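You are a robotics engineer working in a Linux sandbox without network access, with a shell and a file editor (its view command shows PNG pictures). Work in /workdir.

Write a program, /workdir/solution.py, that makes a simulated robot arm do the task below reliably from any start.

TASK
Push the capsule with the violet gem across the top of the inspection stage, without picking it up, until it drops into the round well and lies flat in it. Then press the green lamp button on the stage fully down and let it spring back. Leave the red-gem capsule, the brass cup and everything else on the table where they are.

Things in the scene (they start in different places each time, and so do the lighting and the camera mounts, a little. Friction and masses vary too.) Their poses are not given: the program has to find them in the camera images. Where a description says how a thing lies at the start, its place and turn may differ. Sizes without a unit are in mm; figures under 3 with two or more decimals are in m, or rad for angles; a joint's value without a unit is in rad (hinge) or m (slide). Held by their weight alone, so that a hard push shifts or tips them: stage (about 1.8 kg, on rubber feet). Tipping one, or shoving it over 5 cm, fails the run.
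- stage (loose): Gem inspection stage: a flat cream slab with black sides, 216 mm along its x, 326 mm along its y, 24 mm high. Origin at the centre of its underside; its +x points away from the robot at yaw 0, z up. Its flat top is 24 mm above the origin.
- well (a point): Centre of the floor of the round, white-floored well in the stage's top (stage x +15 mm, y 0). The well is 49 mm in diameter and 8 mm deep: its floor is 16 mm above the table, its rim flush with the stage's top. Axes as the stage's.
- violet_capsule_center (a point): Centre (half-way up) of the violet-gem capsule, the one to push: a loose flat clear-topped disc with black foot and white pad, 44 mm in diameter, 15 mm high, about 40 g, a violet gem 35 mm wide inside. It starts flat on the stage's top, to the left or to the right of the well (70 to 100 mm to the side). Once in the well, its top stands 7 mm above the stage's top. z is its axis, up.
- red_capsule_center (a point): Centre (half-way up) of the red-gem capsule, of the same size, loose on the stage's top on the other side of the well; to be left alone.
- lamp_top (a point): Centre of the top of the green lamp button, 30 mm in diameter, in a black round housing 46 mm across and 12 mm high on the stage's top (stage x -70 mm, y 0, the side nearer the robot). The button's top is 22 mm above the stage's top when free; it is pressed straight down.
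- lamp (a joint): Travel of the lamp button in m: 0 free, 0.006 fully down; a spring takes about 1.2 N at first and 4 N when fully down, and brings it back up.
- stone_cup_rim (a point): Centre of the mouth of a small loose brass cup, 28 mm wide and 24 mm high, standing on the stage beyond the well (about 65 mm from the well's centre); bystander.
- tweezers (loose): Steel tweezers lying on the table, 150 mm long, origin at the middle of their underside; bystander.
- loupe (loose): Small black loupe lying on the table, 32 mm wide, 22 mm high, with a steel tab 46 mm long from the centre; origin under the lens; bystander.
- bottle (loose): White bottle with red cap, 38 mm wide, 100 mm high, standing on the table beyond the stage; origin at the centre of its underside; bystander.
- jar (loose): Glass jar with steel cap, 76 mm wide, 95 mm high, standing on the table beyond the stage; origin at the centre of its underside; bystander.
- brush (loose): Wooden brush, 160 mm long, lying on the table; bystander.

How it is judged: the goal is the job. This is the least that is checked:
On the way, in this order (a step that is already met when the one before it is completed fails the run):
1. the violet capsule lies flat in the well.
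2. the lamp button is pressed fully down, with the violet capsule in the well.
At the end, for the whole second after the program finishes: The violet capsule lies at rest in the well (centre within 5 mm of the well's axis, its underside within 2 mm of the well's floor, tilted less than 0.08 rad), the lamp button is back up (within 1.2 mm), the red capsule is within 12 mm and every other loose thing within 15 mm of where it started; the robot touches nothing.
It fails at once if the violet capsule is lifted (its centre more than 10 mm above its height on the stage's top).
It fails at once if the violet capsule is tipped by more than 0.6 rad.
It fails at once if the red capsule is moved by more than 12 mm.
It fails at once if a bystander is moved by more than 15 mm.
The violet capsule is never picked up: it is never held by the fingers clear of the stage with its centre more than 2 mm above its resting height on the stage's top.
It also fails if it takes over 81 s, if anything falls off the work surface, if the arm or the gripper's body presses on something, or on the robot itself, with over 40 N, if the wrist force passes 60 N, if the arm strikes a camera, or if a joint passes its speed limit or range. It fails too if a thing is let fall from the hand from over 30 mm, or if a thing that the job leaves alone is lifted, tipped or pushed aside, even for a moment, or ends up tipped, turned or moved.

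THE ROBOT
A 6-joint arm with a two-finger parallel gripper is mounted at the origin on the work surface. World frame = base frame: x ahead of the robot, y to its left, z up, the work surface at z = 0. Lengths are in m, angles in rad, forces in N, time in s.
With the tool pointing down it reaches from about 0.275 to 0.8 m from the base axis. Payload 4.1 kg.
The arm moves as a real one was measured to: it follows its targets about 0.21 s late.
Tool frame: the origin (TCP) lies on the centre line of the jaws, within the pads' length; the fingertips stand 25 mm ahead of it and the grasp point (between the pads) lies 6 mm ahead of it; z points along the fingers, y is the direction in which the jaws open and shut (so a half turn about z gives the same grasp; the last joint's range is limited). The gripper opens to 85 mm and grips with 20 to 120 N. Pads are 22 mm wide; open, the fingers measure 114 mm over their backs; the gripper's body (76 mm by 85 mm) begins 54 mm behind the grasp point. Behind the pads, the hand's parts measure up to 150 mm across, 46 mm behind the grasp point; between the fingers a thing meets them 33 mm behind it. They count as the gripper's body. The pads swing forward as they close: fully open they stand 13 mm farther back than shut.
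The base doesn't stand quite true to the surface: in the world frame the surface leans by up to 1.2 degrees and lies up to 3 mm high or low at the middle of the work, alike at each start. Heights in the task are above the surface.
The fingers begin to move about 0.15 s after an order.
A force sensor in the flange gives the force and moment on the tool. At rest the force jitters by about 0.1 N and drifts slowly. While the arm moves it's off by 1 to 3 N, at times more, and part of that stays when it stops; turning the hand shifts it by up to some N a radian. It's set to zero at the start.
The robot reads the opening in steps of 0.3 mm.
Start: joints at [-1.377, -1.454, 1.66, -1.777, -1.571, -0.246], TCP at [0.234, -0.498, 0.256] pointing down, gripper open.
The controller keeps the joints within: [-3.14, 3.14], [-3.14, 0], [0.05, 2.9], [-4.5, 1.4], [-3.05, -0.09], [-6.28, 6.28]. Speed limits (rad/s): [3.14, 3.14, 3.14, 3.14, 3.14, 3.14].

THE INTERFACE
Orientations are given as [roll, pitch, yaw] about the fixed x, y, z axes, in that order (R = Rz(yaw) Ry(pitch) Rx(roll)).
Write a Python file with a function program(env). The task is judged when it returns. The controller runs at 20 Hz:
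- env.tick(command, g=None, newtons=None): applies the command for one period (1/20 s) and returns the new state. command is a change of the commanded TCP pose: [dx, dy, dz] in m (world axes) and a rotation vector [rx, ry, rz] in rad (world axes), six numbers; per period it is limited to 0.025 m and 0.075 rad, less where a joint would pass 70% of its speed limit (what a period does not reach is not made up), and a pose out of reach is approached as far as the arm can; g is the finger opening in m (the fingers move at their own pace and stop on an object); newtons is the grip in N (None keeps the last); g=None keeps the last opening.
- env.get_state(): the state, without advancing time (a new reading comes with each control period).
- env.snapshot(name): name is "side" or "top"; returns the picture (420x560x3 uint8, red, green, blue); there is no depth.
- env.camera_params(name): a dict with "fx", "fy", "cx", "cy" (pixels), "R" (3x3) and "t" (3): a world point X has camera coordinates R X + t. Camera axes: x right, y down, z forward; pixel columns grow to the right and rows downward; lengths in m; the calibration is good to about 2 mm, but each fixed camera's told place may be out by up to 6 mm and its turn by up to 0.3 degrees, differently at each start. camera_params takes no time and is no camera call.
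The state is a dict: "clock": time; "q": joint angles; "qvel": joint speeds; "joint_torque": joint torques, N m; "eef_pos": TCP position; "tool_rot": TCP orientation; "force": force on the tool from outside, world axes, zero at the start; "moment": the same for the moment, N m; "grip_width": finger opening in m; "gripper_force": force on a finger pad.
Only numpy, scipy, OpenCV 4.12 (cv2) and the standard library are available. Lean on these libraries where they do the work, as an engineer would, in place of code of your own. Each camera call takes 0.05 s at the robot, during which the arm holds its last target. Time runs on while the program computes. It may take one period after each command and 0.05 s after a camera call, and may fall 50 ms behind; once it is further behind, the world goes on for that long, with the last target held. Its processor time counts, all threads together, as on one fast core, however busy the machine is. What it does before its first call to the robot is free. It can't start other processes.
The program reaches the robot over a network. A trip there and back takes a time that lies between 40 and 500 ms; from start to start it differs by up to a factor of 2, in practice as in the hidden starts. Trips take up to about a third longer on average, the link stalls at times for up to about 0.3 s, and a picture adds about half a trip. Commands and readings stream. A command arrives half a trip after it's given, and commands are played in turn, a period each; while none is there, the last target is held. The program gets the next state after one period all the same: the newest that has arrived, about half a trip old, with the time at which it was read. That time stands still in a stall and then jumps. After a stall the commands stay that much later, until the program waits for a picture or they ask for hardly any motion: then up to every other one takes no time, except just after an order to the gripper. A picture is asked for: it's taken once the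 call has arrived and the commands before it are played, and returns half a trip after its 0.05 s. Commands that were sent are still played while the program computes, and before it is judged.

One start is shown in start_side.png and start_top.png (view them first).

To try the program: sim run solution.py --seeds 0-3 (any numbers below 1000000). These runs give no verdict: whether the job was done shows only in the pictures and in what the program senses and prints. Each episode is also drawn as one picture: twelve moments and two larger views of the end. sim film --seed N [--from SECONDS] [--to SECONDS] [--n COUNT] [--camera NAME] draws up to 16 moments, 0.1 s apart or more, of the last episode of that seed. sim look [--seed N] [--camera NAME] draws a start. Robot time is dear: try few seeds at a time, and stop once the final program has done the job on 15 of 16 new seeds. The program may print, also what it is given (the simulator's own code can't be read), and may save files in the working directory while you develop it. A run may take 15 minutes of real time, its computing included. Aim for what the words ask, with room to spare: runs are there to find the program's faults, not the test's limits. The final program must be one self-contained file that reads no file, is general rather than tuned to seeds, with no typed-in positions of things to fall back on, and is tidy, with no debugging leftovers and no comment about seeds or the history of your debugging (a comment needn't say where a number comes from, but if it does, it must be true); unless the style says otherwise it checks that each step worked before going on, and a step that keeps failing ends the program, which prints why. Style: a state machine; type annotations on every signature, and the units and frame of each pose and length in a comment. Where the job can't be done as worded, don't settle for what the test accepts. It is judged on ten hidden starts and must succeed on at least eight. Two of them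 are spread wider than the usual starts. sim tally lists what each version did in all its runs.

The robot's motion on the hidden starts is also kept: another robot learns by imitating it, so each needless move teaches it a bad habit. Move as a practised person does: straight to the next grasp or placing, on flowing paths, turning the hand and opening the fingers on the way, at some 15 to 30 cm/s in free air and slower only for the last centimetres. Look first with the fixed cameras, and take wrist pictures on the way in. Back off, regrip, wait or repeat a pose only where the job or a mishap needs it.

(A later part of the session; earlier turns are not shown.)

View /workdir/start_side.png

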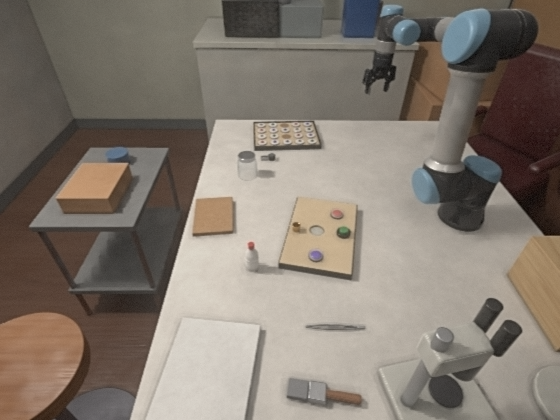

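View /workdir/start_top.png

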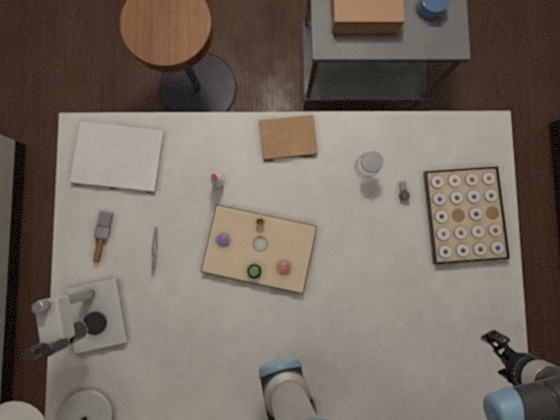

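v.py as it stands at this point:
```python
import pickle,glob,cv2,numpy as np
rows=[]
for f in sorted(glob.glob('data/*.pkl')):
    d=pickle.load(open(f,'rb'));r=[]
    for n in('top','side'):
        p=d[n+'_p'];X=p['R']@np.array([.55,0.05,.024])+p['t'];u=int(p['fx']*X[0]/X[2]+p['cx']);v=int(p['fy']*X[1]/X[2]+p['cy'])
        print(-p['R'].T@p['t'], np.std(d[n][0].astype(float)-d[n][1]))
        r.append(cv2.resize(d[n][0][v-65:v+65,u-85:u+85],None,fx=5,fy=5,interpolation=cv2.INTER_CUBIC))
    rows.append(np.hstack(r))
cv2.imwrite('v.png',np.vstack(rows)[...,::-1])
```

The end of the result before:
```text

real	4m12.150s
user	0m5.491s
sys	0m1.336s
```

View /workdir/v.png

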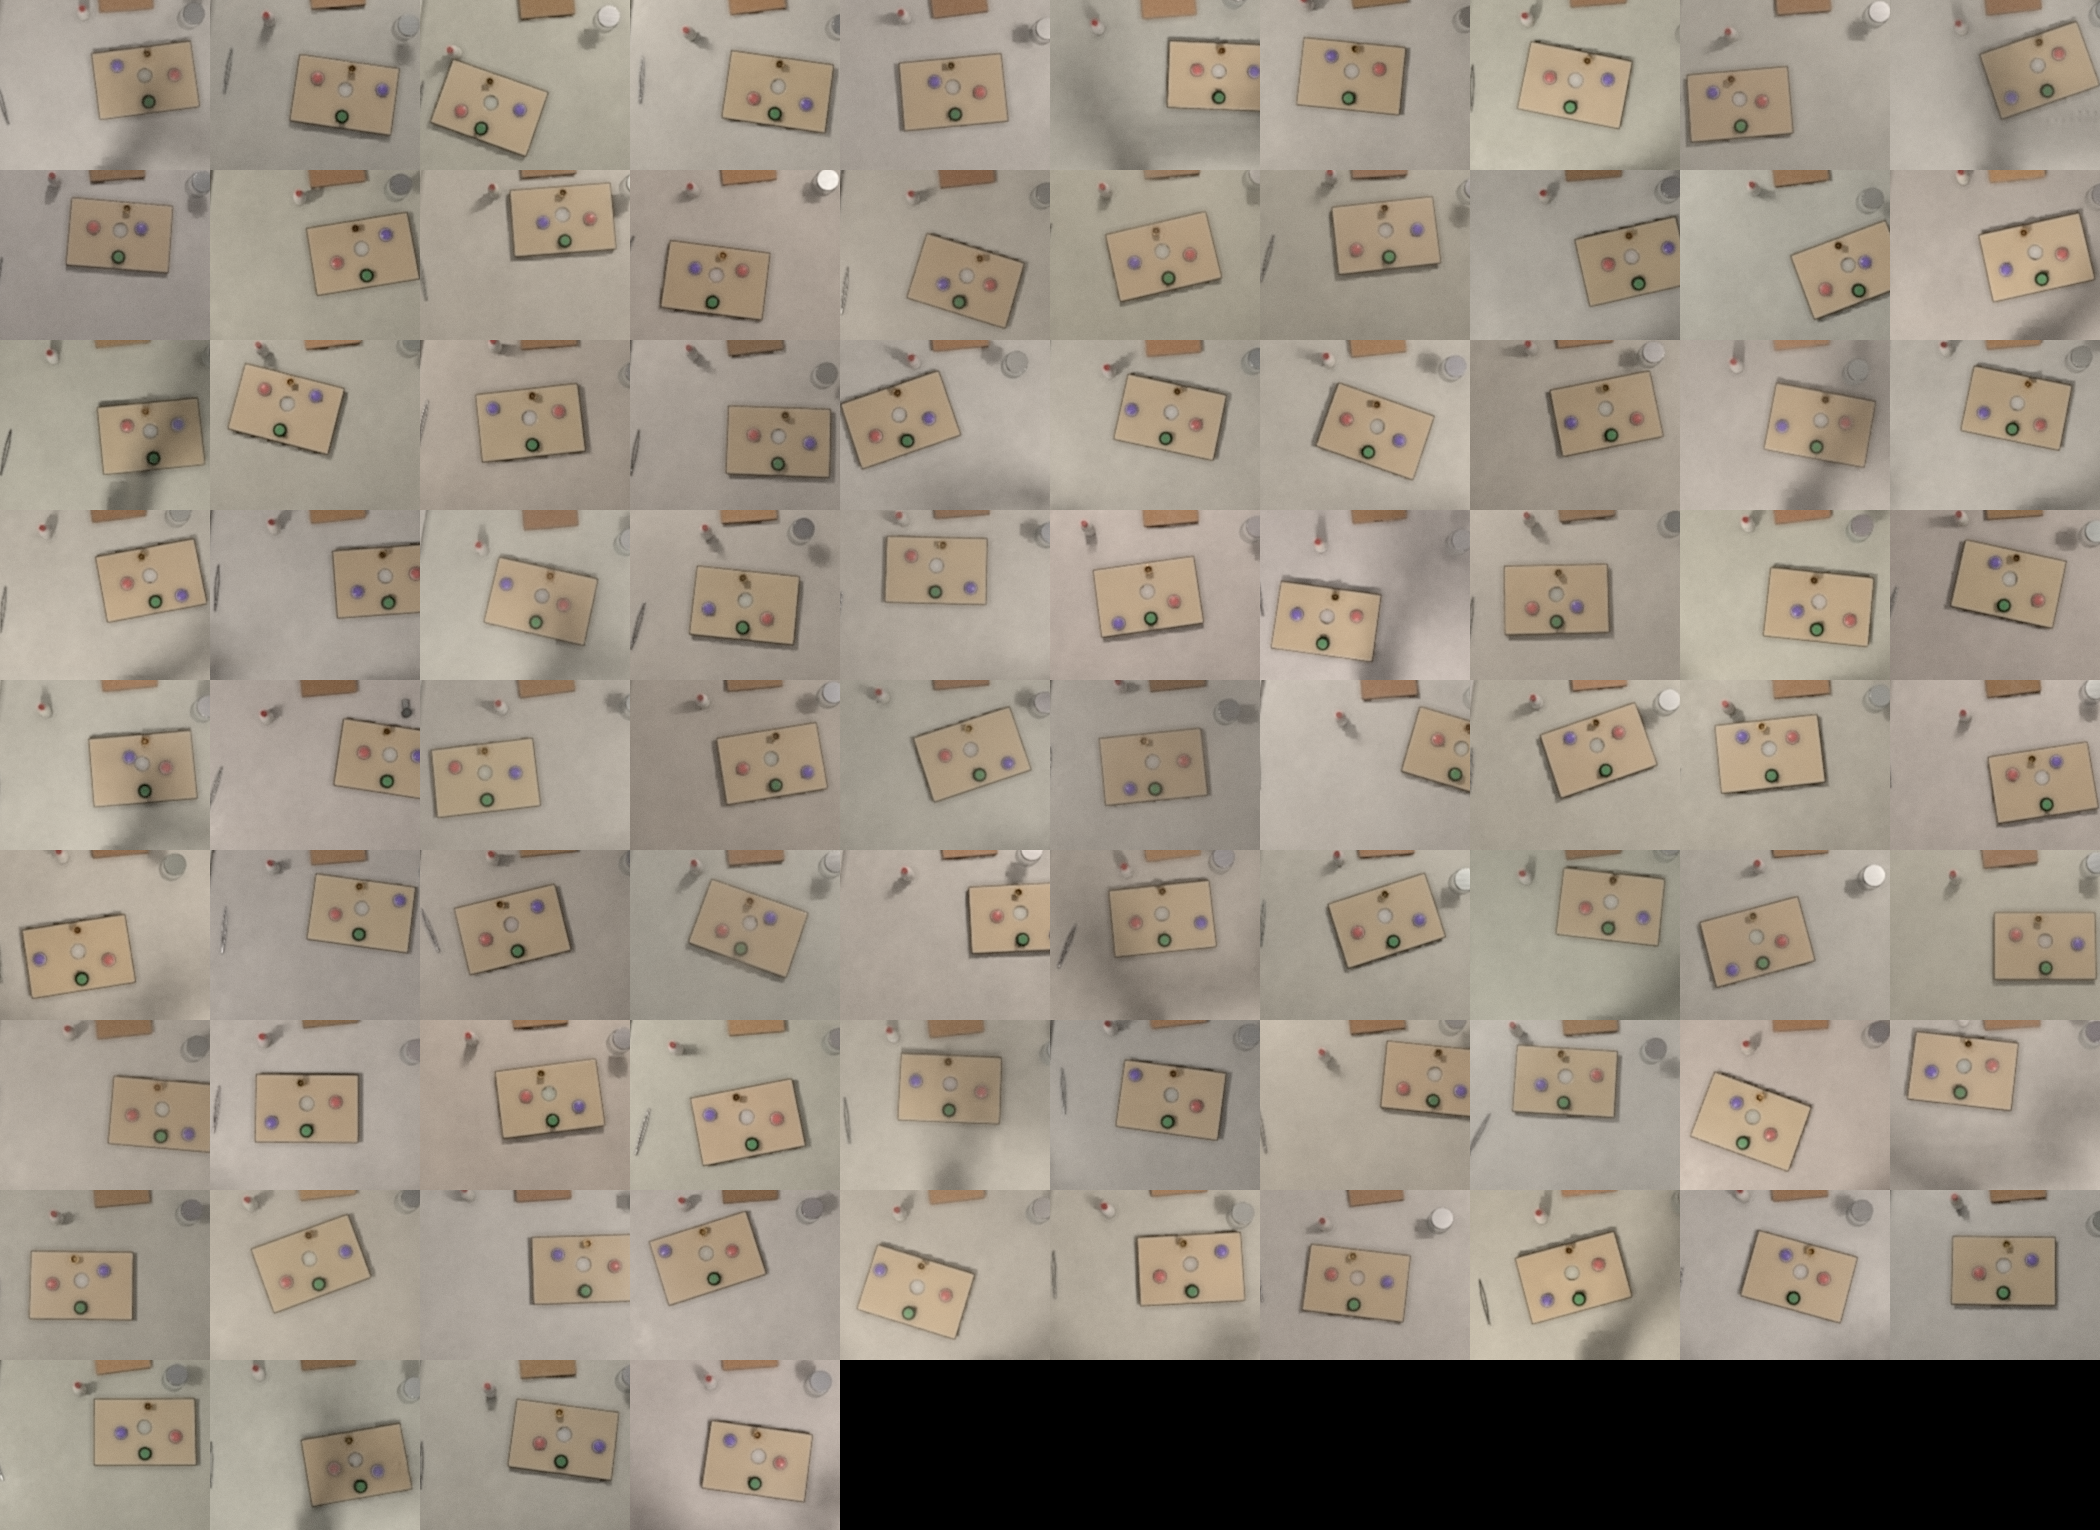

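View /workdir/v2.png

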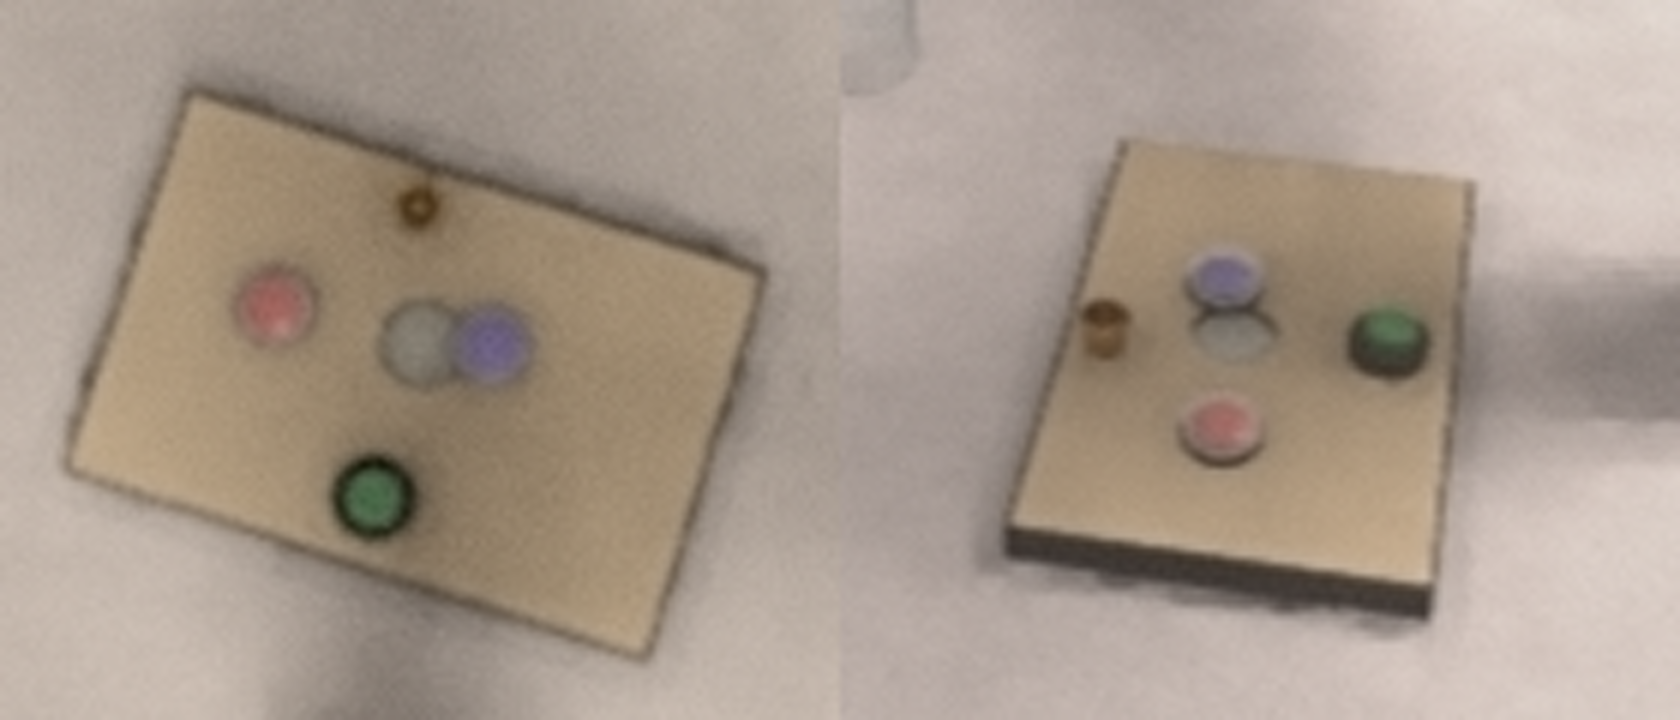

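```bash
cd /workdir; cat > vis.py <<'E'
from __future__ import annotations
from dataclasses import dataclass
from typing import Any
import cv2
import numpy as np
from scipy import ndimage
from scipy.optimize import least_squares
Array=np.ndarray
STAGE_HALF = np.array([0.108, 0.163])
STAGE_HEIGHT = 0.024
WELL_ON_STAGE = np.array([0.015, 0.0])
LAMP_ON_STAGE = np.array([-0.070, 0.0])
LAMP_HEIGHT=0.022
GEM_HEIGHT=0.010
TABLE_POINT=np.array([0.55,0,0.0]); TABLE_SLOPE=np.array([0.,0.])
class StepFailed(Exception): pass
def stage_top(xy): return TABLE_POINT[2]+(xy-TABLE_POINT[:2])@TABLE_SLOPE+STAGE_HEIGHT
def rot2(a): return np.array([[np.cos(a),-np.sin(a)],[np.sin(a),np.cos(a)]])
def grid(c,half,step):
    ax=[np.arange(-h,h+step/2,step) for h in half]
    return c+np.stack(np.meshgrid(*ax,indexing='ij'),-1)
class View:
    def __init__(s,img,p):
        s.p=p; s.img=img.astype(np.float32)
        s.white=np.ones(3,np.float32)
        t=s.sample(grid(np.array([.55,0]),(.25,.45),.01),-STAGE_HEIGHT).reshape(-1,3)
        s.white=np.median(t,0)
    def pixels(s,xy,h):
        X=np.concatenate([xy,(stage_top(xy)+h)[...,None]],-1)@s.p['R'].T+s.p['t']
        return X[...,:2]/X[...,2:]*[s.p['fx'],s.p['fy']]+[s.p['cx'],s.p['cy']]
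    def sample(s,xy,h):
        return cv2.remap(s.img,s.pixels(xy,h).astype(np.float32),None,cv2.INTER_LINEAR)/s.white
E
cat > v.py <<'E'
from vis import *
import pickle,glob
rows=[]
for f in sorted(glob.glob('data/*.pkl')):
    d=pickle.load(open(f,'rb'))
    for n in('top','side'):
        v=View(d[n][0],d[n+'_p']);o=v.sample(grid(np.array([.55,-.03]),(.16,.24),.001),0)
        R,G,B=o.transpose(2,0,1)
        ch=[R-B,G-np.maximum(R,B),B-G,R-G]
        print(v.white,[ (c.min().round(2),c.max().round(2)) for c in ch], np.median((R-B)[R-B>.1]))
        rows.append(np.hstack([np.clip(c*400+100,0,255) for c in ch]))
cv2.imwrite('v.png',np.vstack(rows))
E
python3 v.py
```

View /workdir/v.png

```text
[185.79102 172.87695 161.45508] [(np.float32(-0.34), np.float32(0.38)), (np.float32(-0.41), np.float32(0.23)), (np.float32(-0.23), np.float32(0.41)), (np.float32(-0.3), np.float32(0.37))] 0.17133975
[208.25    193.34375 186.07812] [(np.float32(-0.28), np.float32(0.36)), (np.float32(-0.35), np.float32(0.23)), (np.float32(-0.23), np.float32(0.33)), (np.float32(-0.27), np.float32(0.35))] 0.19690406
[179.54785 167.44531 152.10059] [(np.float32(-0.39), np.float32(0.36)), (np.float32(-0.46), np.float32(0.21)), (np.float32(-0.21), np.float32(0.46)), (np.float32(-0.3), np.float32(0.38))] 0.15177137
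[192.79688 177.95898 164.04297] [(np.float32(-0.28), np.float32(0.37)), (np.float32(-0.35), np.float32(0.22)), (np.float32(-0.23), np.float32(0.33)), (np.float32(-0.28), np.float32(0.35))] 0.1788775
[ WARN:0@0.465] global loadsave.cpp:1063 imwrite_ Unsupported depth image for selected encoder is fallbacked to CV_8U.
```

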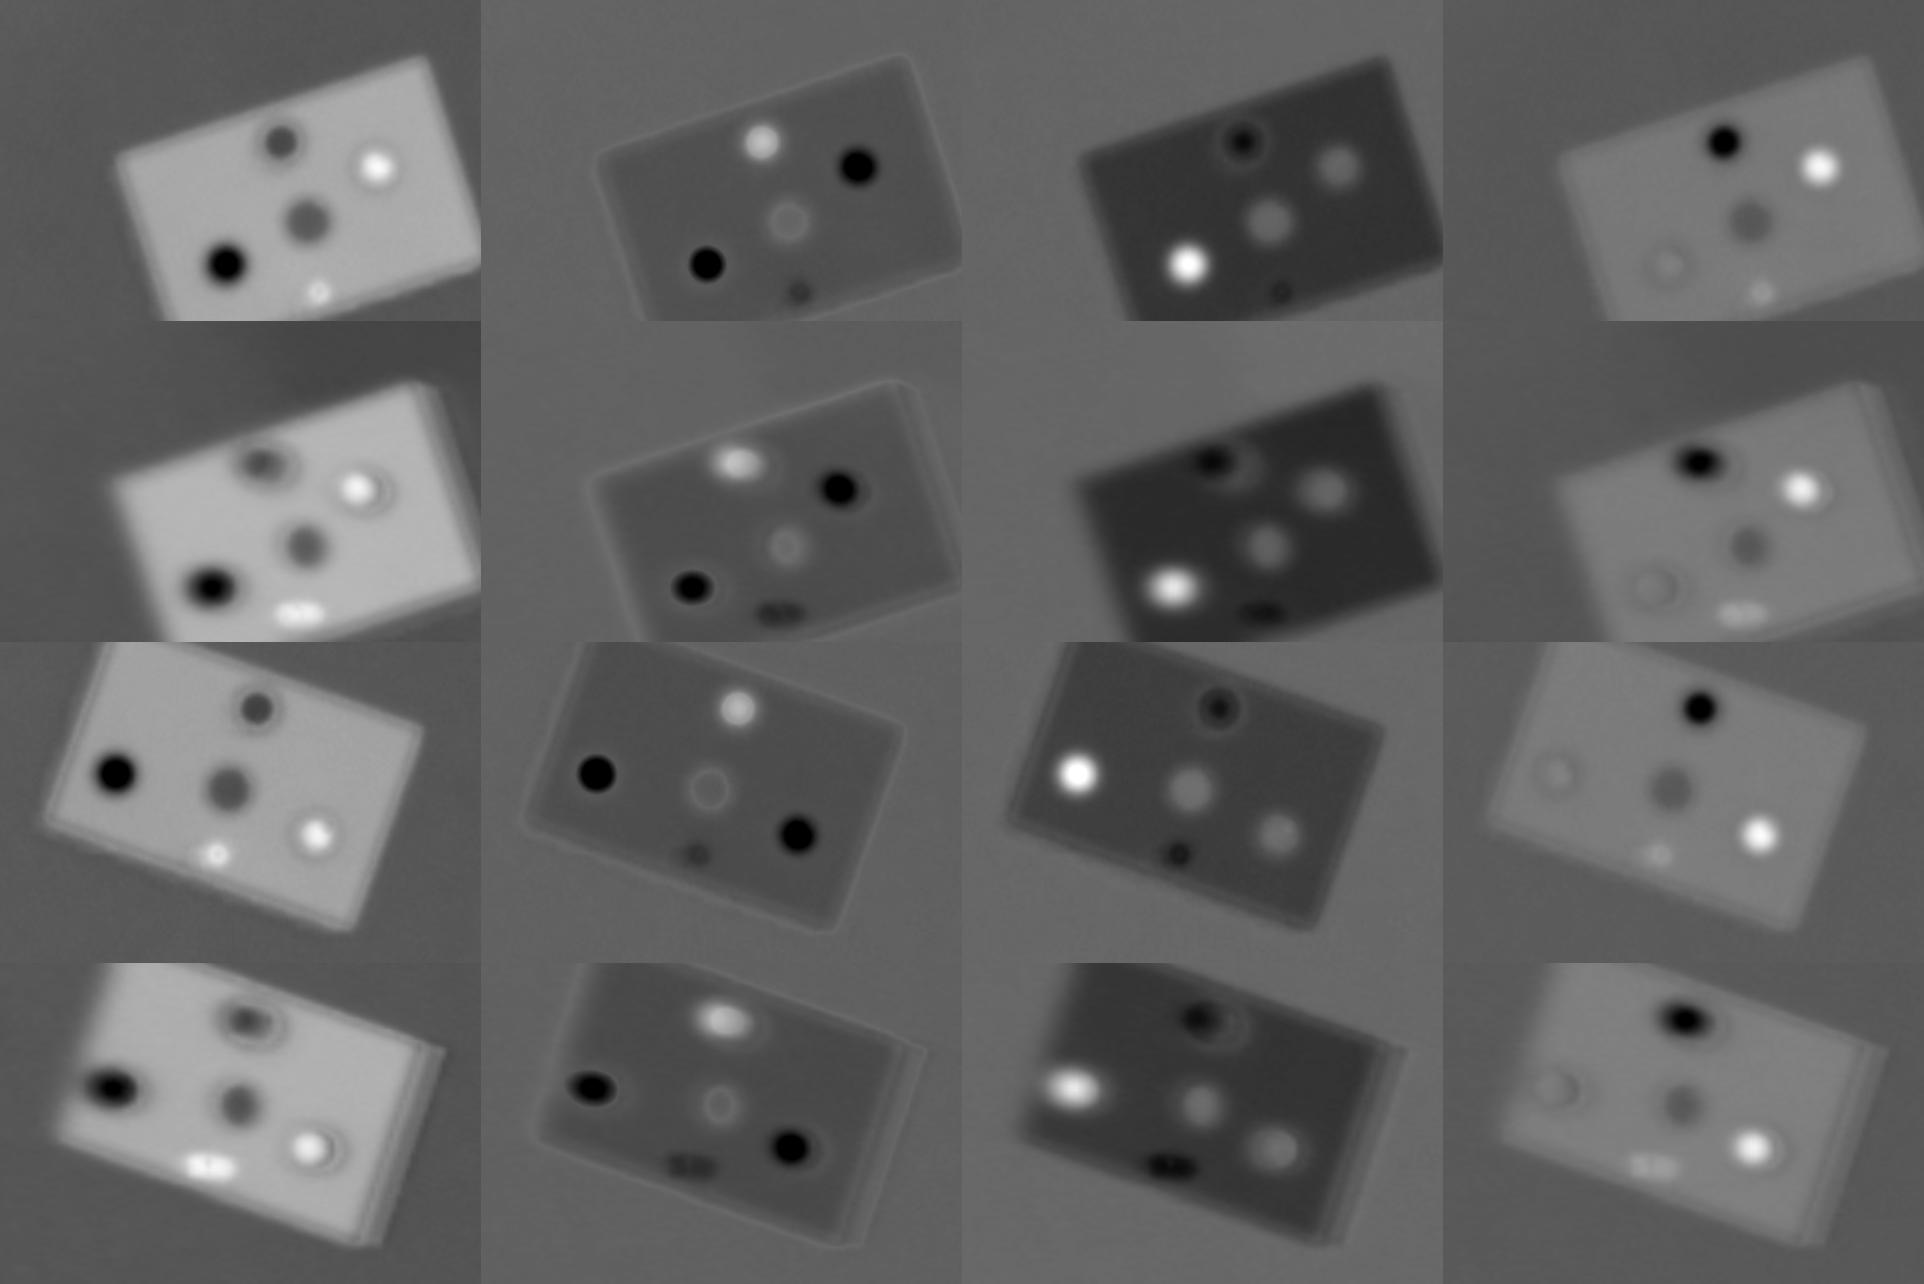

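```bash
cd /workdir; cat > vis.py <<'E'
from __future__ import annotations
from dataclasses import dataclass
from typing import Any
import cv2
import numpy as np
from scipy import ndimage
from scipy.optimize import least_squares
Array=np.ndarray
STAGE_HALF = np.array([0.108, 0.163])
STAGE_HEIGHT = 0.024
WELL_ON_STAGE = np.array([0.015, 0.0])
LAMP_ON_STAGE = np.array([-0.070, 0.0])
CUP_HEIGHT=0.024
TABLE_POINT=np.array([0.55,0,0.0]); TABLE_SLOPE=np.array([0.,0.])
WORK_CENTRE=np.array([.55,0]); WORK_HALF=np.array([.27,.42])
class StepFailed(Exception): pass
def stage_top(xy): return TABLE_POINT[2]+(xy-TABLE_POINT[:2])@TABLE_SLOPE+STAGE_HEIGHT
def rot2(a): return np.array([[np.cos(a),-np.sin(a)],[np.sin(a),np.cos(a)]])
def grid(half,step):
    ax=[np.linspace(-h,h,round(2*h/step)+1) for h in half]
    return np.stack(np.meshgrid(*ax,indexing='ij'),-1)
@dataclass(frozen=True)
class Mark:
    name:str
    mix:tuple
    height:float
    least:float
VIOLET=Mark('violet',(0,-1,1),.010,.08)
RED=Mark('red',(1,-1.3,.3),.010,.08)
GREEN=Mark('green',(-.8,1,-.2),.020,.08)
BRASS=Mark('brass',(-.33,-.33,-.33),.015,.08)
class View:
    def __init__(s,img,p):
        s.p=p; s.img=img.astype(np.float32)
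        s.white=np.ones(3,np.float32)
        s.white=np.median(s.sample(WORK_CENTRE+grid(WORK_HALF,.01),-STAGE_HEIGHT),(0,1))
    def pixels(s,xy,h):
        X=np.concatenate([xy,(stage_top(xy)+h)[...,None]],-1)@s.p['R'].T+s.p['t']
        return X[...,:2]/X[...,2:]*[s.p['fx'],s.p['fy']]+[s.p['cx'],s.p['cy']]
    def sample(s,xy,h):
        return cv2.remap(s.img,s.pixels(xy,h).astype(np.float32),None,cv2.INTER_LINEAR)/s.white
    def find(s,mark,area,step):
        m=ndimage.gaussian_filter(s.sample(area,mark.height)@np.array(mark.mix),.008/step)
        at=area[np.unravel_index(m.argmax(),m.shape)]
        pts=at+grid((.035,.035),.001)
        m=s.sample(pts,mark.height)@np.array(mark.mix)
        m-=np.median(m)
        peak=m[25:46,25:46].max()
        lab,_=ndimage.label(m>.4*peak)
        w=(lab==lab[35,35])*(np.minimum(m,.8*peak)-.4*peak)
        return (pts*w[...,None]).sum((0,1))/w.sum(),peak,(w>0).sum()
def find_stage(v,lamp):
    body=grid(STAGE_HALF-.008,.012)
    def cream(yaw):
        c=v.sample(lamp+(body-LAMP_ON_STAGE)@rot2(yaw).T,0)
        return np.clip((c[...,0]-c[...,2])/c.sum(-1),0,.05).mean()
    yaw=max(np.arange(-1.2,1.2,.025),key=cream)
    pose=np.array([*(lamp-rot2(yaw)@LAMP_ON_STAGE),yaw])
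    along=np.linspace(-.85,.85,18)[:,None]
    normals=np.repeat([[1,0],[0,1],[-1,0],[0,-1]],len(along),0)
    edge=(normals+np.tile(along,(4,1))*normals[:,::-1])*STAGE_HALF
    reach=np.abs(normals)@STAGE_HALF
    for span in (.016,.007):
        out=np.arange(-span,span,.0005)
        pts=pose[:2]+(edge[:,None]+out[:,None]*normals[:,None])@rot2(pose[2]).T
        fall=ndimage.gaussian_filter1d(v.sample(pts,0).mean(-1),3,axis=1,order=1)
        seen=pts[np.arange(len(pts)),fall.argmin(1)]
        def miss(p): return (((seen-p[:2])@rot2(p[2]))*normals).sum(1)-reach*p[3]+p[4]
        fit=least_squares(miss,[*pose,1,.002],loss='cauchy',f_scale=.001)
        pose=fit.x[:3]
    return pose,fit.x[3:],np.mean(abs(fit.fun)<.002)
def survey(v):
    lamp,a,b=v.find(GREEN,WORK_CENTRE+grid(WORK_HALF,.004),.004)
    pose,e,q=find_stage(v,lamp)
    area=pose[:2]+grid(STAGE_HALF-.012,.003)@rot2(pose[2]).T
    out=dict(pose=pose,e=e,q=q,lamp=(lamp,a,b),violet=v.find(VIOLET,area,.003),red=v.find(RED,area,.003))
    out['cup']=v.find(BRASS,pose[:2]+(grid((.03,.06),.002)+[.075,0])@rot2(pose[2]).T,.002)
    return out
E
cat > v.py <<'E'
from vis import *
import pickle,glob,time
np.set_printoptions(precision=1,suppress=True,linewidth=200)
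d=pickle.load(open('data/s1_864.pkl','rb'))
def show(tag,img,p):
    t=time.time();o=survey(View(img,p));t=time.time()-t
    loc=lambda x:(x-o['pose'][:2])@rot2(o['pose'][2])*1e3
    print(tag,o['pose']*[1e3,1e3,57.3],o['e']*[100,1e3],round(o['q'],2),*[f"{k}{loc(o[k][0])} {o[k][1]:.2f} {o[k][2]}" for k in('lamp','violet','red','cup')],f'{t:.3f}')
for f in sorted(glob.glob('data/*.pkl')):
    d=pickle.load(open(f,'rb'))
    for n in('top','side'):
        for i in d[n]: show(n,i,d[n+'_p'])
for s in range(2,110): show(s,cv2.imread(f'looks/top_{s}.png')[...,::-1],d['top_p'])
E
python3 v.py
```

```text
top [598.2  32.1  18. ] [100.1   4.1] 1.0 lamp[-70.    0.4] 0.29 758 violet[ 28.5 -88.9] 0.50 962 red[-17.2  83.3] 0.35 862 cup[ 91.1 -11.7] 0.67 1052 0.035
top [598.2  32.1  18. ] [100.1   4.2] 1.0 lamp[-69.9   0.4] 0.29 761 violet[ 28.6 -88.9] 0.50 966 red[-17.3  83.3] 0.35 861 cup[ 91.  -11.5] 0.67 1048 0.026
side [600.5  35.1  18.3] [96.4  0. ] 1.0 lamp[-70.6  -4.4] 0.24 826 violet[ 27.4 -95.2] 0.40 1044 red[-19.2  73.3] 0.32 830 cup[ 81.1 -21.1] 0.66 840 0.037
side [600.4  35.4  18.2] [96.1 -0.4] 1.0 lamp[-70.5  -4.6] 0.25 827 violet[ 27.6 -95.4] 0.40 1052 red[-19.1  73. ] 0.32 833 cup[ 81.3 -21.2] 0.66 858 0.029
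top [522.9 -37.3 -19.6] [100.2   3.6] 1.0 lamp[-70.1   0.9] 0.29 772 violet[  37.7 -109.7] 0.52 961 red[27.9 98.4] 0.35 827 cup[79.2 11.9] 0.61 530 0.026
top [522.9 -37.3 -19.6] [100.4   3.8] 1.0 lamp[-70.1   0.9] 0.29 773 violet[  37.7 -109.6] 0.52 967 red[27.9 98.5] 0.36 815 cup[79.2 11.9] 0.61 519 0.027
side [518.7 -26.9 -19.4] [101.4   6.4] 0.88 lamp[-69.7  -1. ] 0.26 924 violet[  37.5 -111.7] 0.36 1046 red[28.  92.4] 0.32 817 cup[79.1  7.2] 0.55 787 0.034
side [518.3 -28.  -19.4] [99.2  3.9] 0.9 lamp[-69.8   0.1] 0.26 913 violet[  37.5 -110.5] 0.35 1041 red[28.  93.5] 0.31 827 cup[81.2  0.4] 0.55 400 0.031
2 [607.6 -61.6 -17.7] [99.9  5.5] 1.0 lamp[-67.7   0.1] 0.28 750 violet[  6.5 -68. ] 0.52 935 red[ 9.5 90.5] 0.36 784 cup[81.6 -4. ] 0.67 443 0.025
3 [568.1 -15.2   1.6] [99.2  4. ] 1.0 lamp[-67.7   1.5] 0.33 768 violet[ 52.1 -69.1] 0.54 943 red[-34.6  83.1] 0.37 789 cup[81.6 13. ] 0.76 368 0.026
4 [509.6  31.  -18.3] [98.9  4.1] 1.0 lamp[-67.8   0.7] 0.23 717 violet[ 24.7 -33.6] 0.33 942 red[ 9.  79.8] 0.27 779 cup[86.8 25.7] 0.41 909 0.031
5 [496.6 116.3  -8.3] [100.1   4.8] 1.0 lamp[-69.5   0.3] 0.31 784 violet[ -0.1 120.5] 0.51 946 red[-40.7 -68.3] 0.35 816 cup[82.7 20.4] 0.69 481 0.024
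6 [507.  -79.8  -6. ] [99.1  3.9] 0.99 lamp[-69.3   0.1] 0.17 747 violet[22.3 96.6] 0.41 968 red[ 15.4 -95.3] 0.19 795 cup[82.8 15.1] 0.35 476 0.025
7 [562.2 151.9 -13.1] [99.3  3.5] 1.0 lamp[-68.2   1.5] 0.31 792 violet[   3.2 -109.8] 0.51 949 red[-16.5  97.1] 0.35 798 cup[76.7 -0.5] 0.56 738 0.025
8 [537.2 182.6   9.8] [99.8  4. ] 1.0 lamp[-69.8  -1.6] 0.33 778 violet[ 26.4 118.3] 0.54 931 red[-36.3 -86.6] 0.39 829 cup[78.5 15. ] 0.69 461 0.024
9 [532.9 118.7 -10.1] [99.1  3.8] 1.0 lamp[-68.2   0.7] 0.33 767 violet[-14.3 104.1] 0.53 925 red[ 37.6 -73.8] 0.37 806 cup[80.3  6.3] 0.70 401 0.024
10 [642.4  12.6 -16.1] [98.7  3.5] 1.0 lamp[-69.3   0. ] 0.23 695 violet[-56.2 -90.9] 0.49 929 red[-0.  72.9] 0.32 790 cup[104.7  15.8] 0.42 1040 0.026
11 [501.1  72.9 -18.8] [98.1  3. ] 0.97 lamp[-67.8   0.8] 0.27 752 violet[ 46.4 112.9] 0.45 936 red[ 38.7 -78.9] 0.34 767 cup[ 77.2 -17.1] 0.68 411 0.026
12 [546.3  88.7 -13.7] [100.    4.5] 1.0 lamp[-68.1  -1.7] 0.32 787 violet[ -50.3 -118. ] 0.55 930 red[-12.2  74. ] 0.37 829 cup[78.7 -2.9] 0.67 666 0.025
13 [620.   62.3  -9.4] [100.2   5.7] 1.0 lamp[-68.8   0.9] 0.23 732 violet[  34.5 -114.9] 0.44 946 red[-37.5  97.8] 0.32 812 cup[80.4 14.8] 0.53 611 0.024
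14 [ 514.6 -106.7   12.8] [99.3  3.9] 1.0 lamp[-68.1  -0.9] 0.32 774 violet[  7.  102.9] 0.52 950 red[ -2.2 -82.9] 0.34 784 cup[79.2 -4.2] 0.62 658 0.025
15 [564.7  34.2 -19.6] [99.1  4.1] 1.0 lamp[-67.3  -0.4] 0.21 720 violet[-50.8  87.2] 0.43 944 red[ -2.6 -69.8] 0.29 818 cup[ 81.4 -22.8] 0.49 577 0.025
16 [549.5 -15.9   5.6] [100.1   5.2] 1.0 lamp[-67.8   0.4] 0.28 775 violet[-48.6 111.4] 0.52 934 red[ 13.2 -98.6] 0.37 804 cup[78.9 25.3] 0.53 597 0.024
17 [ 611.6 -110.5   -6.8] [99.4  3.9] 1.0 lamp[-70.4   1.1] 0.26 756 violet[-13.2  94.8] 0.47 967 red[ 20. -97.] 0.31 812 cup[92.  15.9] 0.49 1176 0.024
18 [607.   76.9 -18.6] [98.7  3.6] 1.0 lamp[-69.    0.8] 0.34 739 violet[-66.5 115.6] 0.55 907 red[ -3.1 -93.1] 0.31 797 cup[94. 28.] 0.49 1193 0.025
19 [615.   88.9 -18. ] [99.9  5. ] 1.0 lamp[-68.2  -1.4] 0.23 705 violet[-27.3 117.1] 0.46 923 red[-16.  -72.4] 0.34 838 cup[80.7 11.2] 0.55 617 0.025
20 [595.5 -60.5   0.4] [99.2  4.1] 1.0 lamp[-69.   -2.5] 0.31 753 violet[ -3.4 109.8] 0.55 925 red[ 16.5 -86.6] 0.32 798 cup[ 76.8 -24.6] 0.65 512 0.025
21 [593.4 -18.2 -15.9] [99.5  3.9] 1.0 lamp[-68.   -0.4] 0.21 757 violet[ -9.4 113.9] 0.42 960 red[ 42.3 -78.7] 0.30 805 cup[78.9 15.8] 0.59 565 0.025
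22 [ 571.8 -209.6    6.3] [101.4   4.8] 1.0 lamp[-69.2   1.7] 0.31 841 violet[19.7 94.4] 0.52 968 red[-39.2 -82.7] 0.34 815 cup[ 82.2 -14. ] 0.58 404 0.027
23 [567.8  68.2 -17.2] [98.3  3.1] 1.0 lamp[-67.9  -0.7] 0.30 737 violet[ -23.  -111.7] 0.54 920 red[14.2 92.7] 0.37 826 cup[ 81.  -10.2] 0.59 389 0.025
24 [ 597.  -121.5   -1.6] [99.7  4.6] 1.0 lamp[-68.9   0.8] 0.26 721 violet[  7.6 -89.7] 0.53 937 red[ 6.6 86.3] 0.31 832 cup[78.2 14.8] 0.71 480 0.026
25 [565.  -60.9  -4.2] [99.1  4.1] 1.0 lamp[-67.   -0.8] 0.24 706 violet[ 63.1 -83.4] 0.50 913 red[-42.4  72.5] 0.31 814 cup[ 82.5 -19.2] 0.51 337 0.025
26 [576.2 -75.6   6.8] [109.4  15.5] 0.76 lamp[-68.4  -6.9] 0.16 725 violet[53.7 75.5] 0.44 948 red[  3.8 -98.7] 0.25 764 cup[ 79.8 -21.9] 0.48 465 0.028
27 [531.3 -48.7  -8.7] [98.1  2.9] 0.99 lamp[-67.6   0. ] 0.27 740 violet[  31.8 -112.7] 0.53 928 red[39.  91.5] 0.36 788 cup[ 81.7 -10.4] 0.73 546 0.025
28 [493.4 155.8 -19.7] [99.   3.9] 1.0 lamp[-67.3  -0.1] 0.26 759 violet[ 24.9 -92.8] 0.55 909 red[-38.2  77.7] 0.35 779 cup[76.5 23.4] 0.73 436 0.024
29 [540.7 -90.1  -8.6] [100.5   4.7] 1.0 lamp[-69.1   2.2] 0.27 789 violet[-27.1 -90.4] 0.50 982 red[-32.4  72.7] 0.34 808 cup[83.9  7.7] 0.67 502 0.025
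30 [540.1  19.1   4.9] [100.8   5.5] 1.0 lamp[-69.   -0.8] 0.22 740 violet[36.9 53.2] 0.46 947 red[ -8.3 -83.2] 0.35 837 cup[80.6  0.4] 0.63 661 0.025
31 [ 589.1 -154.1   -2.7] [98.   2.8] 0.99 lamp[-67.1  -1.7] 0.30 780 violet[  16.5 -110.3] 0.52 924 red[15.2 67.2] 0.43 768 cup[92.4 -4.3] 0.74 1389 0.026
32 [590.6  86.   -6.1] [101.    5.7] 1.0 lamp[-69.7   0.7] 0.28 776 violet[55.1 68.6] 0.50 976 red[ 29.  -84.1] 0.36 860 cup[84.4 -1.7] 0.73 468 0.025
33 [562.8  43.7 -11.6] [99.6  2.8] 1.0 lamp[-70.8   0.7] 0.32 815 violet[ 34.5 -96.7] 0.53 957 red[ 6.9 81.9] 0.35 814 cup[ 95.3 -21.7] 0.62 1339 0.025
34 [503.4 186.3   4.4] [99.6  4.6] 1.0 lamp[-67.4  -1.9] 0.24 735 violet[43.5 77.5] 0.45 924 red[  3.4 -71.5] 0.29 785 cup[78.2 17.9] 0.50 492 0.024
35 [608.6 -95.4  18.5] [99.7  3.2] 1.0 lamp[-70.1   0.5] 0.19 739 violet[-54.  111.4] 0.32 1021 red[ 27.2 -73. ] 0.31 833 cup[ 80.9 -25.8] 0.49 507 0.024
36 [623.5  -2.3  -5.1] [98.7  3.1] 1.0 lamp[-68.5  -1.6] 0.24 730 violet[ 25.8 -65.6] 0.44 982 red[17.9 83.5] 0.33 849 cup[ 84.2 -16. ] 0.64 579 0.024
37 [ 565.6 -104.9    8.9] [100.8   5.5] 1.0 lamp[-68.6   0.8] 0.28 767 violet[ 46.2 -79.9] 0.52 959 red[-15.4  84.1] 0.35 796 cup[79.8  9.5] 0.71 529 0.024
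38 [672. -75.   4.] [100.    4.8] 1.0 lamp[-67.8  -0.8] 0.25 743 violet[-4.1 61.7] 0.49 930 red[ -4.6 -84.8] 0.31 815 cup[81.5 -5.5] 0.65 630 0.024
39 [484.4 105.4  -7.6] [99.1  4.2] 1.0 lamp[-66.8  -1.3] 0.28 754 violet[29.1 66.1] 0.53 938 red[ 39.6 -79.5] 0.33 832 cup[ 77.  -12.7] 0.52 607 0.023
40 [483.  -20.6 -17.5] [99.3  4. ] 1.0 lamp[-69.1   1.3] 0.23 730 violet[-31.7  64.5] 0.46 956 red[  8.4 -75.1] 0.30 820 cup[ 77.8 -22.7] 0.53 630 0.024
41 [557.7  17.9  12.7] [99.8  3.3] 1.0 lamp[-69.1  -0.3] 0.26 796 violet[ 1.6 92. ] 0.44 961 red[-13.3 -81.8] 0.34 807 cup[78.7  4.5] 0.45 711 0.023
42 [623.3 -21.7   6. ] [99.4  3.6] 1.0 lamp[-68.5  -2.3] 0.29 771 violet[  6.9 -99.7] 0.53 910 red[-34.4  95.9] 0.32 814 cup[81.8 -4.7] 0.63 584 0.024
43 [ 541.7 -136.8   12.4] [100.8   4.7] 1.0 lamp[-70.9   1.2] 0.28 806 violet[  15.1 -115. ] 0.48 974 red[ 6.6 78.3] 0.36 858 cup[79.3 -4.3] 0.58 504 0.022
44 [ 515.2 -159.2   20.1] [99.2  3.7] 1.0 lamp[-67.6   1. ] 0.27 789 violet[  6.1 -49.9] 0.51 914 red[-28.7  95.3] 0.35 800 cup[82.2  9.7] 0.71 472 0.023
45 [555.1 -86.   12. ] [99.8  3.1] 1.0 lamp[-69.9   1.4] 0.32 798 violet[-18.7 102.7] 0.59 945 red[ -8.6 -78.3] 0.38 842 cup[81.8 23.5] 0.63 405 0.022
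46 [527.3 -98.7   5.2] [98.5  3.5] 1.0 lamp[-68.1   0.6] 0.18 768 violet[ 26.8 -85.5] 0.32 1003 red[37.2 71.5] 0.35 789 cup[76.1  9. ] 0.44 436 0.024
47 [613.7 133.5 -14.8] [99.9  3.6] 1.0 lamp[-69.5   0.8] 0.33 815 violet[ 61.5 -79.4] 0.54 967 red[42.5 80.9] 0.34 854 cup[84.5  8.5] 0.72 324 0.022
48 [569.   27.1   5.9] [100.1   4.3] 1.0 lamp[-68.9   1.4] 0.28 739 violet[ 57.  111.8] 0.57 951 red[ 25.3 -91.1] 0.37 845 cup[ 81.2 -15. ] 0.69 537 0.022
49 [509.6 -92.   -2.5] [99.6  4.1] 1.0 lamp[-67.7   2. ] 0.23 738 violet[ -1.1 -94.2] 0.48 968 red[17.9 80.1] 0.32 800 cup[ 79.  -17.6] 0.54 666 0.022
50 [580.6 183.3  18.7] [100.7   4.1] 1.0 lamp[-70.7  -0.8] 0.27 784 violet[-27.2 -86.5] 0.52 980 red[-24.6  88.7] 0.35 842 cup[ 88.8 -19.2] 0.61 1200 0.022
51 [587.1  -4.6 -12.6] [99.1  3.9] 1.0 lamp[-69.2   0.8] 0.27 738 violet[ -4.3 123.8] 0.53 913 red[ -7.7 -82.1] 0.35 803 cup[80.9 -4.3] 0.62 398 0.023
52 [543.3  12.6 -19.7] [100.1   5.2] 1.0 lamp[-68.5  -1.8] 0.32 770 violet[ -3.4 -80.8] 0.52 941 red[ 5.  95.2] 0.34 816 cup[78.2 24.4] 0.68 696 0.023
53 [597.8 -54.   10.8] [100.4   5.4] 1.0 lamp[-69.8  -1.4] 0.30 743 violet[ -7.5 112.8] 0.52 951 red[-35.2 -90. ] 0.34 811 cup[ 77.1 -13.2] 0.66 407 0.023
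54 [561.  -65.2 -10.9] [98.1  2.6] 1.0 lamp[-68.8  -0.5] 0.21 736 violet[-26.5 115.6] 0.49 923 red[ 20.8 -75.8] 0.19 750 cup[90.  -1.1] 0.44 1187 0.023
55 [615.6 -24.5 -11.9] [98.1  3.1] 0.94 lamp[-68.8   0.8] 0.28 733 violet[-36.7  98.4] 0.52 928 red[-39.1 -81.7] 0.34 776 cup[ 92.6 -26.5] 0.42 1460 0.026
56 [ 607.8 -100.8   10.1] [98.8  3.8] 1.0 lamp[-69.3   1.6] 0.28 746 violet[-64.8 -82.8] 0.51 915 red[ 2.7 76.3] 0.35 796 cup[86.6 15. ] 0.58 1092 0.024
57 [ 605.7 -179.1    3.7] [99.9  4.5] 1.0 lamp[-69.7   1.7] 0.28 790 violet[-29.6  93.3] 0.51 957 red[ 14.2 -92.4] 0.33 798 cup[79.5  6.7] 0.64 410 0.023
58 [544.   -6.5 -13.3] [98.7  3.3] 1.0 lamp[-68.7   1.4] 0.24 764 violet[ 25.8 117.8] 0.45 944 red[  2.3 -69.8] 0.21 798 cup[ 80.5 -10.2] 0.39 505 0.023
59 [529.7  13.1  -6.2] [100.4   4.1] 1.0 lamp[-68.6   0. ] 0.27 767 violet[-21.6 111.4] 0.52 968 red[-34.  -71.2] 0.35 799 cup[79.8 12.5] 0.57 828 0.023
60 [640.1  71.7  -1.8] [100.1   5.5] 1.0 lamp[-69.1  -0.9] 0.21 711 violet[ -54.2 -109.3] 0.45 943 red[42.3 78.1] 0.29 808 cup[ 77.7 -19. ] 0.49 593 0.024
61 [557.3  65.6   7.6] [99.   3.4] 1.0 lamp[-67.7  -0. ] 0.30 752 violet[-68.9 101.7] 0.53 907 red[-26.2 -78.5] 0.35 839 cup[ 83.6 -12.7] 0.71 385 0.023
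62 [481.6 164.3  -8.2] [98.3  3.2] 1.0 lamp[-68.2  -0.5] 0.30 746 violet[ 7.9 93.2] 0.57 919 red[ 27.8 -90.6] 0.37 811 cup[ 87.8 -15.9] 0.75 1153 0.026
63 [549.2 101.8   0.9] [101.1   5. ] 1.0 lamp[-69.2  -0.1] 0.22 733 violet[-24.  -62.5] 0.47 965 red[-25.4  75.9] 0.33 841 cup[79.7 -9.4] 0.56 694 0.024
64 [525.1 -61.9  -6.3] [100.9   4.2] 1.0 lamp[-70.4   1.4] 0.30 821 violet[-21.7  66.8] 0.52 976 red[-32.4 -98.1] 0.34 860 cup[79.3 23.6] 0.63 492 0.023
65 [596.7   1.7 -12.7] [100.6   3.8] 1.0 lamp[-69.4  -0.8] 0.31 757 violet[55.8 53.6] 0.54 957 red[ -31.1 -100.9] 0.37 857 cup[82.8 -7.2] 0.78 416 0.023
66 [550.6 -73.4   4.4] [98.8  2.7] 1.0 lamp[-69.5   0.8] 0.19 814 violet[37.8 38.5] 0.41 917 red[ -3.8 -72.3] 0.24 803 cup[ 95.2 -12.4] 0.42 1252 0.024
67 [ 578.  -188.9   -9.1] [99.7  4.2] 1.0 lamp[-69.4   0.8] 0.29 788 violet[ 22.7 -83.9] 0.49 981 red[ 8.3 82.5] 0.36 815 cup[83.4 22.3] 0.66 438 0.024
68 [523.6 167.8   6.2] [100.1   4.6] 1.0 lamp[-68.6   0. ] 0.26 765 violet[  4.2 -95.2] 0.48 961 red[42.6 89.3] 0.34 827 cup[81.8 -7.3] 0.45 562 0.023
69 [565.9 -70.6   8.7] [99.7  4.7] 1.0 lamp[-68.1  -0.7] 0.23 716 violet[ -44.1 -105.1] 0.54 919 red[-1.7 90.9] 0.32 787 cup[ 79.9 -23.3] 0.61 731 0.025
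70 [596.2 -40.3  17.9] [99.7  4.4] 1.0 lamp[-69.7  -1.3] 0.24 740 violet[-63.3 -97.5] 0.46 926 red[20.6 80.8] 0.30 831 cup[ 78.5 -13.8] 0.49 574 0.025
71 [556.9  48.9   5.4] [100.1   5.1] 1.0 lamp[-69.3   1.4] 0.22 715 violet[-60.9  78.9] 0.44 959 red[  8.  -95.7] 0.23 787 cup[79.8 18.6] 0.39 662 0.023
72 [ 596.  -255.1  -16.8] [101.3   5.4] 1.0 lamp[-68.5   2.1] 0.24 799 violet[-12.1 -93.7] 0.47 969 red[21.  80.9] 0.30 811 cup[81.4 -0. ] 0.52 564 0.023
73 [608.1 -29.4  18.5] [99.9  4.9] 1.0 lamp[-67.4  -0.5] 0.29 755 violet[63.8 71.4] 0.52 897 red[ 31.3 -77.4] 0.33 793 cup[ 80.4 -17.4] 0.72 693 0.023
74 [597.4  91.2   5.9] [101.    4.2] 1.0 lamp[-68.9   0.6] 0.28 817 violet[62.3 79.6] 0.53 962 red[ 43.8 -76. ] 0.36 829 cup[87.5 16.4] 0.64 285 0.023
75 [ 506.3 -104.2    8.3] [98.8  3.9] 0.99 lamp[-67.2  -0.1] 0.31 738 violet[ 58.2 -51.4] 0.52 924 red[38.6 89.4] 0.34 808 cup[77.8 22. ] 0.71 412 0.024
76 [497.5 126.6   8.5] [101.3   5. ] 1.0 lamp[-70.9  -1.1] 0.29 777 violet[  8.2 119.6] 0.50 969 red[-26.4 -90.6] 0.34 834 cup[79.  -9.9] 0.63 417 0.024
77 [ 629.7 -102.6   -8.2] [99.8  5.1] 1.0 lamp[-67.7   1.5] 0.27 708 violet[  54.2 -111.2] 0.53 933 red[-15.5  81.2] 0.37 813 cup[80.  18.6] 0.60 475 0.022
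78 [580.4  82.3  13.4] [100.9   4.6] 1.0 lamp[-70.    0.7] 0.29 766 violet[ 50.  -91.1] 0.56 973 red[-11.2  88.4] 0.36 889 cup[82.7 17.2] 0.81 576 0.023
79 [583.9   2.  -20. ] [99.2  2.9] 1.0 lamp[-68.7   0.3] 0.14 720 violet[ 52.5 -54.1] 0.45 966 red[-35.   74.1] 0.24 808 cup[77.3 22.8] 0.45 710 0.025
80 [ 613.8 -192.5    2.2] [99.2  4. ] 1.0 lamp[-67.7  -0.4] 0.29 731 violet[ -58.9 -107.3] 0.54 919 red[ 8.2 73.7] 0.35 778 cup[75.8  7. ] 0.77 633 0.023
81 [613.7  20.7   5.6] [98.9  3.4] 1.0 lamp[-68.6   0.2] 0.28 728 violet[ -27.2 -118.1] 0.53 907 red[-5.4 83.2] 0.30 788 cup[97.1 -6.8] 0.48 1676 0.023
82 [606.3 -23.9  17.4] [99.8  4.2] 1.0 lamp[-68.7   0.8] 0.30 764 violet[-29.4 -97.5] 0.53 948 red[-7.2 96.7] 0.35 797 cup[ 78.7 -19.7] 0.72 534 0.023
83 [650.9 -68.7  -7. ] [99.1  3.2] 1.0 lamp[-70.1   1.5] 0.21 725 violet[ -25.1 -103.5] 0.46 953 red[-15.   77.9] 0.31 826 cup[90.3  3.7] 0.54 1225 0.024
84 [542.  130.9  14.6] [99.8  5. ] 1.0 lamp[-68.8  -2.2] 0.21 716 violet[-64.8  95.1] 0.47 920 red[-19.4 -75.2] 0.32 759 cup[78.4 -7.6] 0.48 621 0.023
85 [ 527.  -110.9   -0.4] [99.1  4.3] 1.0 lamp[-67.3  -1.3] 0.24 747 violet[   6.5 -101.6] 0.45 924 red[34.5 89.9] 0.30 771 cup[79.9 21.4] 0.54 661 0.025
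86 [ 533.2 -134.1   -5.3] [99.5  4.2] 1.0 lamp[-69.2   1.1] 0.22 756 violet[-55.5 -83.6] 0.40 944 red[-12.3  93.7] 0.28 809 cup[79.6 21.8] 0.35 601 0.022
87 [552.9  68.5  -0.8] [99.8  4.4] 1.0 lamp[-70.6   0.8] 0.30 763 violet[-46.2 109.9] 0.51 961 red[ 18.5 -88.4] 0.35 821 cup[77.  20.1] 0.67 486 0.023
88 [581.6 -33.2   6.8] [99.1  3.4] 1.0 lamp[-68.5  -0.1] 0.29 734 violet[-35.9 -86.3] 0.53 940 red[15.4 72.5] 0.39 829 cup[80.3 17. ] 0.71 374 0.025
89 [508.8   4.1  10.7] [100.6   4.6] 1.0 lamp[-68.8   0.8] 0.31 810 violet[ 44.8 112.3] 0.58 957 red[ -7.  -88.9] 0.38 810 cup[81.1 19.4] 0.76 576 0.024
90 [613.7  27.7  -2.9] [98.6  3.4] 1.0 lamp[-68.4   0.1] 0.18 719 violet[ 17.7 108.2] 0.46 941 red[ -7.5 -97.8] 0.21 760 cup[81.9  9.2] 0.42 486 0.024
91 [578.8  -6.9  -8.2] [99.5  3.8] 1.0 lamp[-70.6   2.3] 0.31 774 violet[ 60.3 122.8] 0.53 933 red[-10.5 -79.5] 0.36 815 cup[79.5  4.3] 0.67 395 0.023
92 [ 641.2 -174.6   -6.2] [99.2  3.8] 1.0 lamp[-68.1   0.7] 0.23 741 violet[-29.3 -81.7] 0.47 934 red[-39.  95.] 0.32 812 cup[81.2 -2.8] 0.63 542 0.024
93 [636.3  73.4  -3.9] [99.5  4.6] 1.0 lamp[-67.3   0.5] 0.23 724 violet[-15.6  75.4] 0.44 961 red[ 25.1 -95.5] 0.30 774 cup[79.3 14.9] 0.54 746 0.024
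94 [512.5 149.7 -20.3] [99.8  3.5] 1.0 lamp[-69.9  -0.9] 0.28 767 violet[38.1 61.5] 0.52 958 red[-17.8 -71. ] 0.34 873 cup[108.4 -12. ] 0.60 808 0.025
95 [670.4 143.7  -6.9] [101.6   4.8] 1.0 lamp[-70.1  -1.9] 0.24 783 violet[-14.9  96.6] 0.57 982 red[ 25.7 -90.1] 0.32 822 cup[84.3 -7.7] 0.74 383 0.024
96 [530.6 117.3  -1.2] [100.4   5.3] 1.0 lamp[-68.7   0.4] 0.24 772 violet[ 46.  -68.4] 0.52 942 red[ 3.1 90.2] 0.32 822 cup[81.  26.2] 0.58 244 0.024
97 [599.1  55.6  19.8] [101.1   5.5] 1.0 lamp[-70.3   0.2] 0.26 743 violet[  -3.6 -112.4] 0.48 930 red[-29.  93.] 0.31 809 cup[ 83.2 -24.8] 0.51 727 0.025
98 [ 579.1 -138.1    1.5] [100.5   5.9] 1.0 lamp[-68.3  -1.6] 0.22 742 violet[47.3 77.7] 0.44 951 red[  6.1 -97.4] 0.28 833 cup[ 73.9 -16.6] 0.47 0 0.024
99 [616.4 128.8  17.4] [100.4   5.6] 1.0 lamp[-69.    0.1] 0.25 741 violet[ 61.  120.8] 0.42 944 red[ -2.6 -79.6] 0.33 840 cup[ 80.7 -13.2] 0.55 640 0.023
100 [511.4 134.5 -17.5] [98.9  3.3] 1.0 lamp[-69.2   0.3] 0.25 732 violet[ 30.3 126.3] 0.44 896 red[ 15.6 -91.9] 0.30 798 cup[100.1   2.8] 0.37 1777 0.025
101 [580.9 -67.5   2.5] [101.1   4.5] 1.0 lamp[-70.5   0.2] 0.28 788 violet[ 48.7 -99.4] 0.54 976 red[-19.3  97.2] 0.36 857 cup[79.8 20.3] 0.63 595 0.024
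102 [537.5  71.1  -7.1] [99.2  4.6] 1.0 lamp[-66.7  -1.2] 0.25 726 violet[ 13.5 -95.3] 0.46 933 red[17.5 80. ] 0.31 812 cup[78.8 21.6] 0.45 655 0.024
103 [555.2  48.4  14.8] [99.3  3.3] 1.0 lamp[-69.9   1. ] 0.34 811 violet[-48.5  98.1] 0.53 930 red[ 16.9 -84.7] 0.35 808 cup[83.1 -7.9] 0.69 358 0.025
104 [557.7   0.3 -15.7] [100.7   5.3] 1.0 lamp[-69.4  -1.3] 0.27 770 violet[52.4 56.1] 0.48 975 red[ 12.9 -76.2] 0.35 851 cup[ 84.6 -18.6] 0.65 271 0.025
105 [574.9  16.2  -1.1] [100.7   4.9] 1.0 lamp[-68.4   0.7] 0.30 802 violet[ 34.7 -86.4] 0.51 976 red[-7.9 77.1] 0.34 834 cup[83.9 -7.2] 0.68 350 0.025
106 [602.1 -81.4  -0.2] [100.    5.4] 1.0 lamp[-67.9   2. ] 0.27 780 violet[-3.3 75.6] 0.54 927 red[-15.2 -94.1] 0.34 786 cup[78.4 -9.3] 0.67 485 0.023
107 [500.9 -84.5   9.3] [98.1  3.4] 0.79 lamp[-67.8   0.2] 0.24 822 violet[-32.1 -60.4] 0.36 968 red[-0.8 71.2] 0.16 695 cup[76.8 10.6] 0.48 484 0.024
108 [578.2 -77.   -7.9] [99.9  3.7] 1.0 lamp[-68.5   0.4] 0.27 796 violet[  -7.  -110.2] 0.52 979 red[-22.   72.8] 0.33 858 cup[82.8 24.9] 0.56 353 0.024
109 [512.5 -25.2  -8.2] [99.6  4. ] 1.0 lamp[-70.   -1.7] 0.26 729 violet[50.4 92. ] 0.52 962 red[  3.1 -70.9] 0.33 836 cup[95.2 17.5] 0.61 1235 0.023
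```

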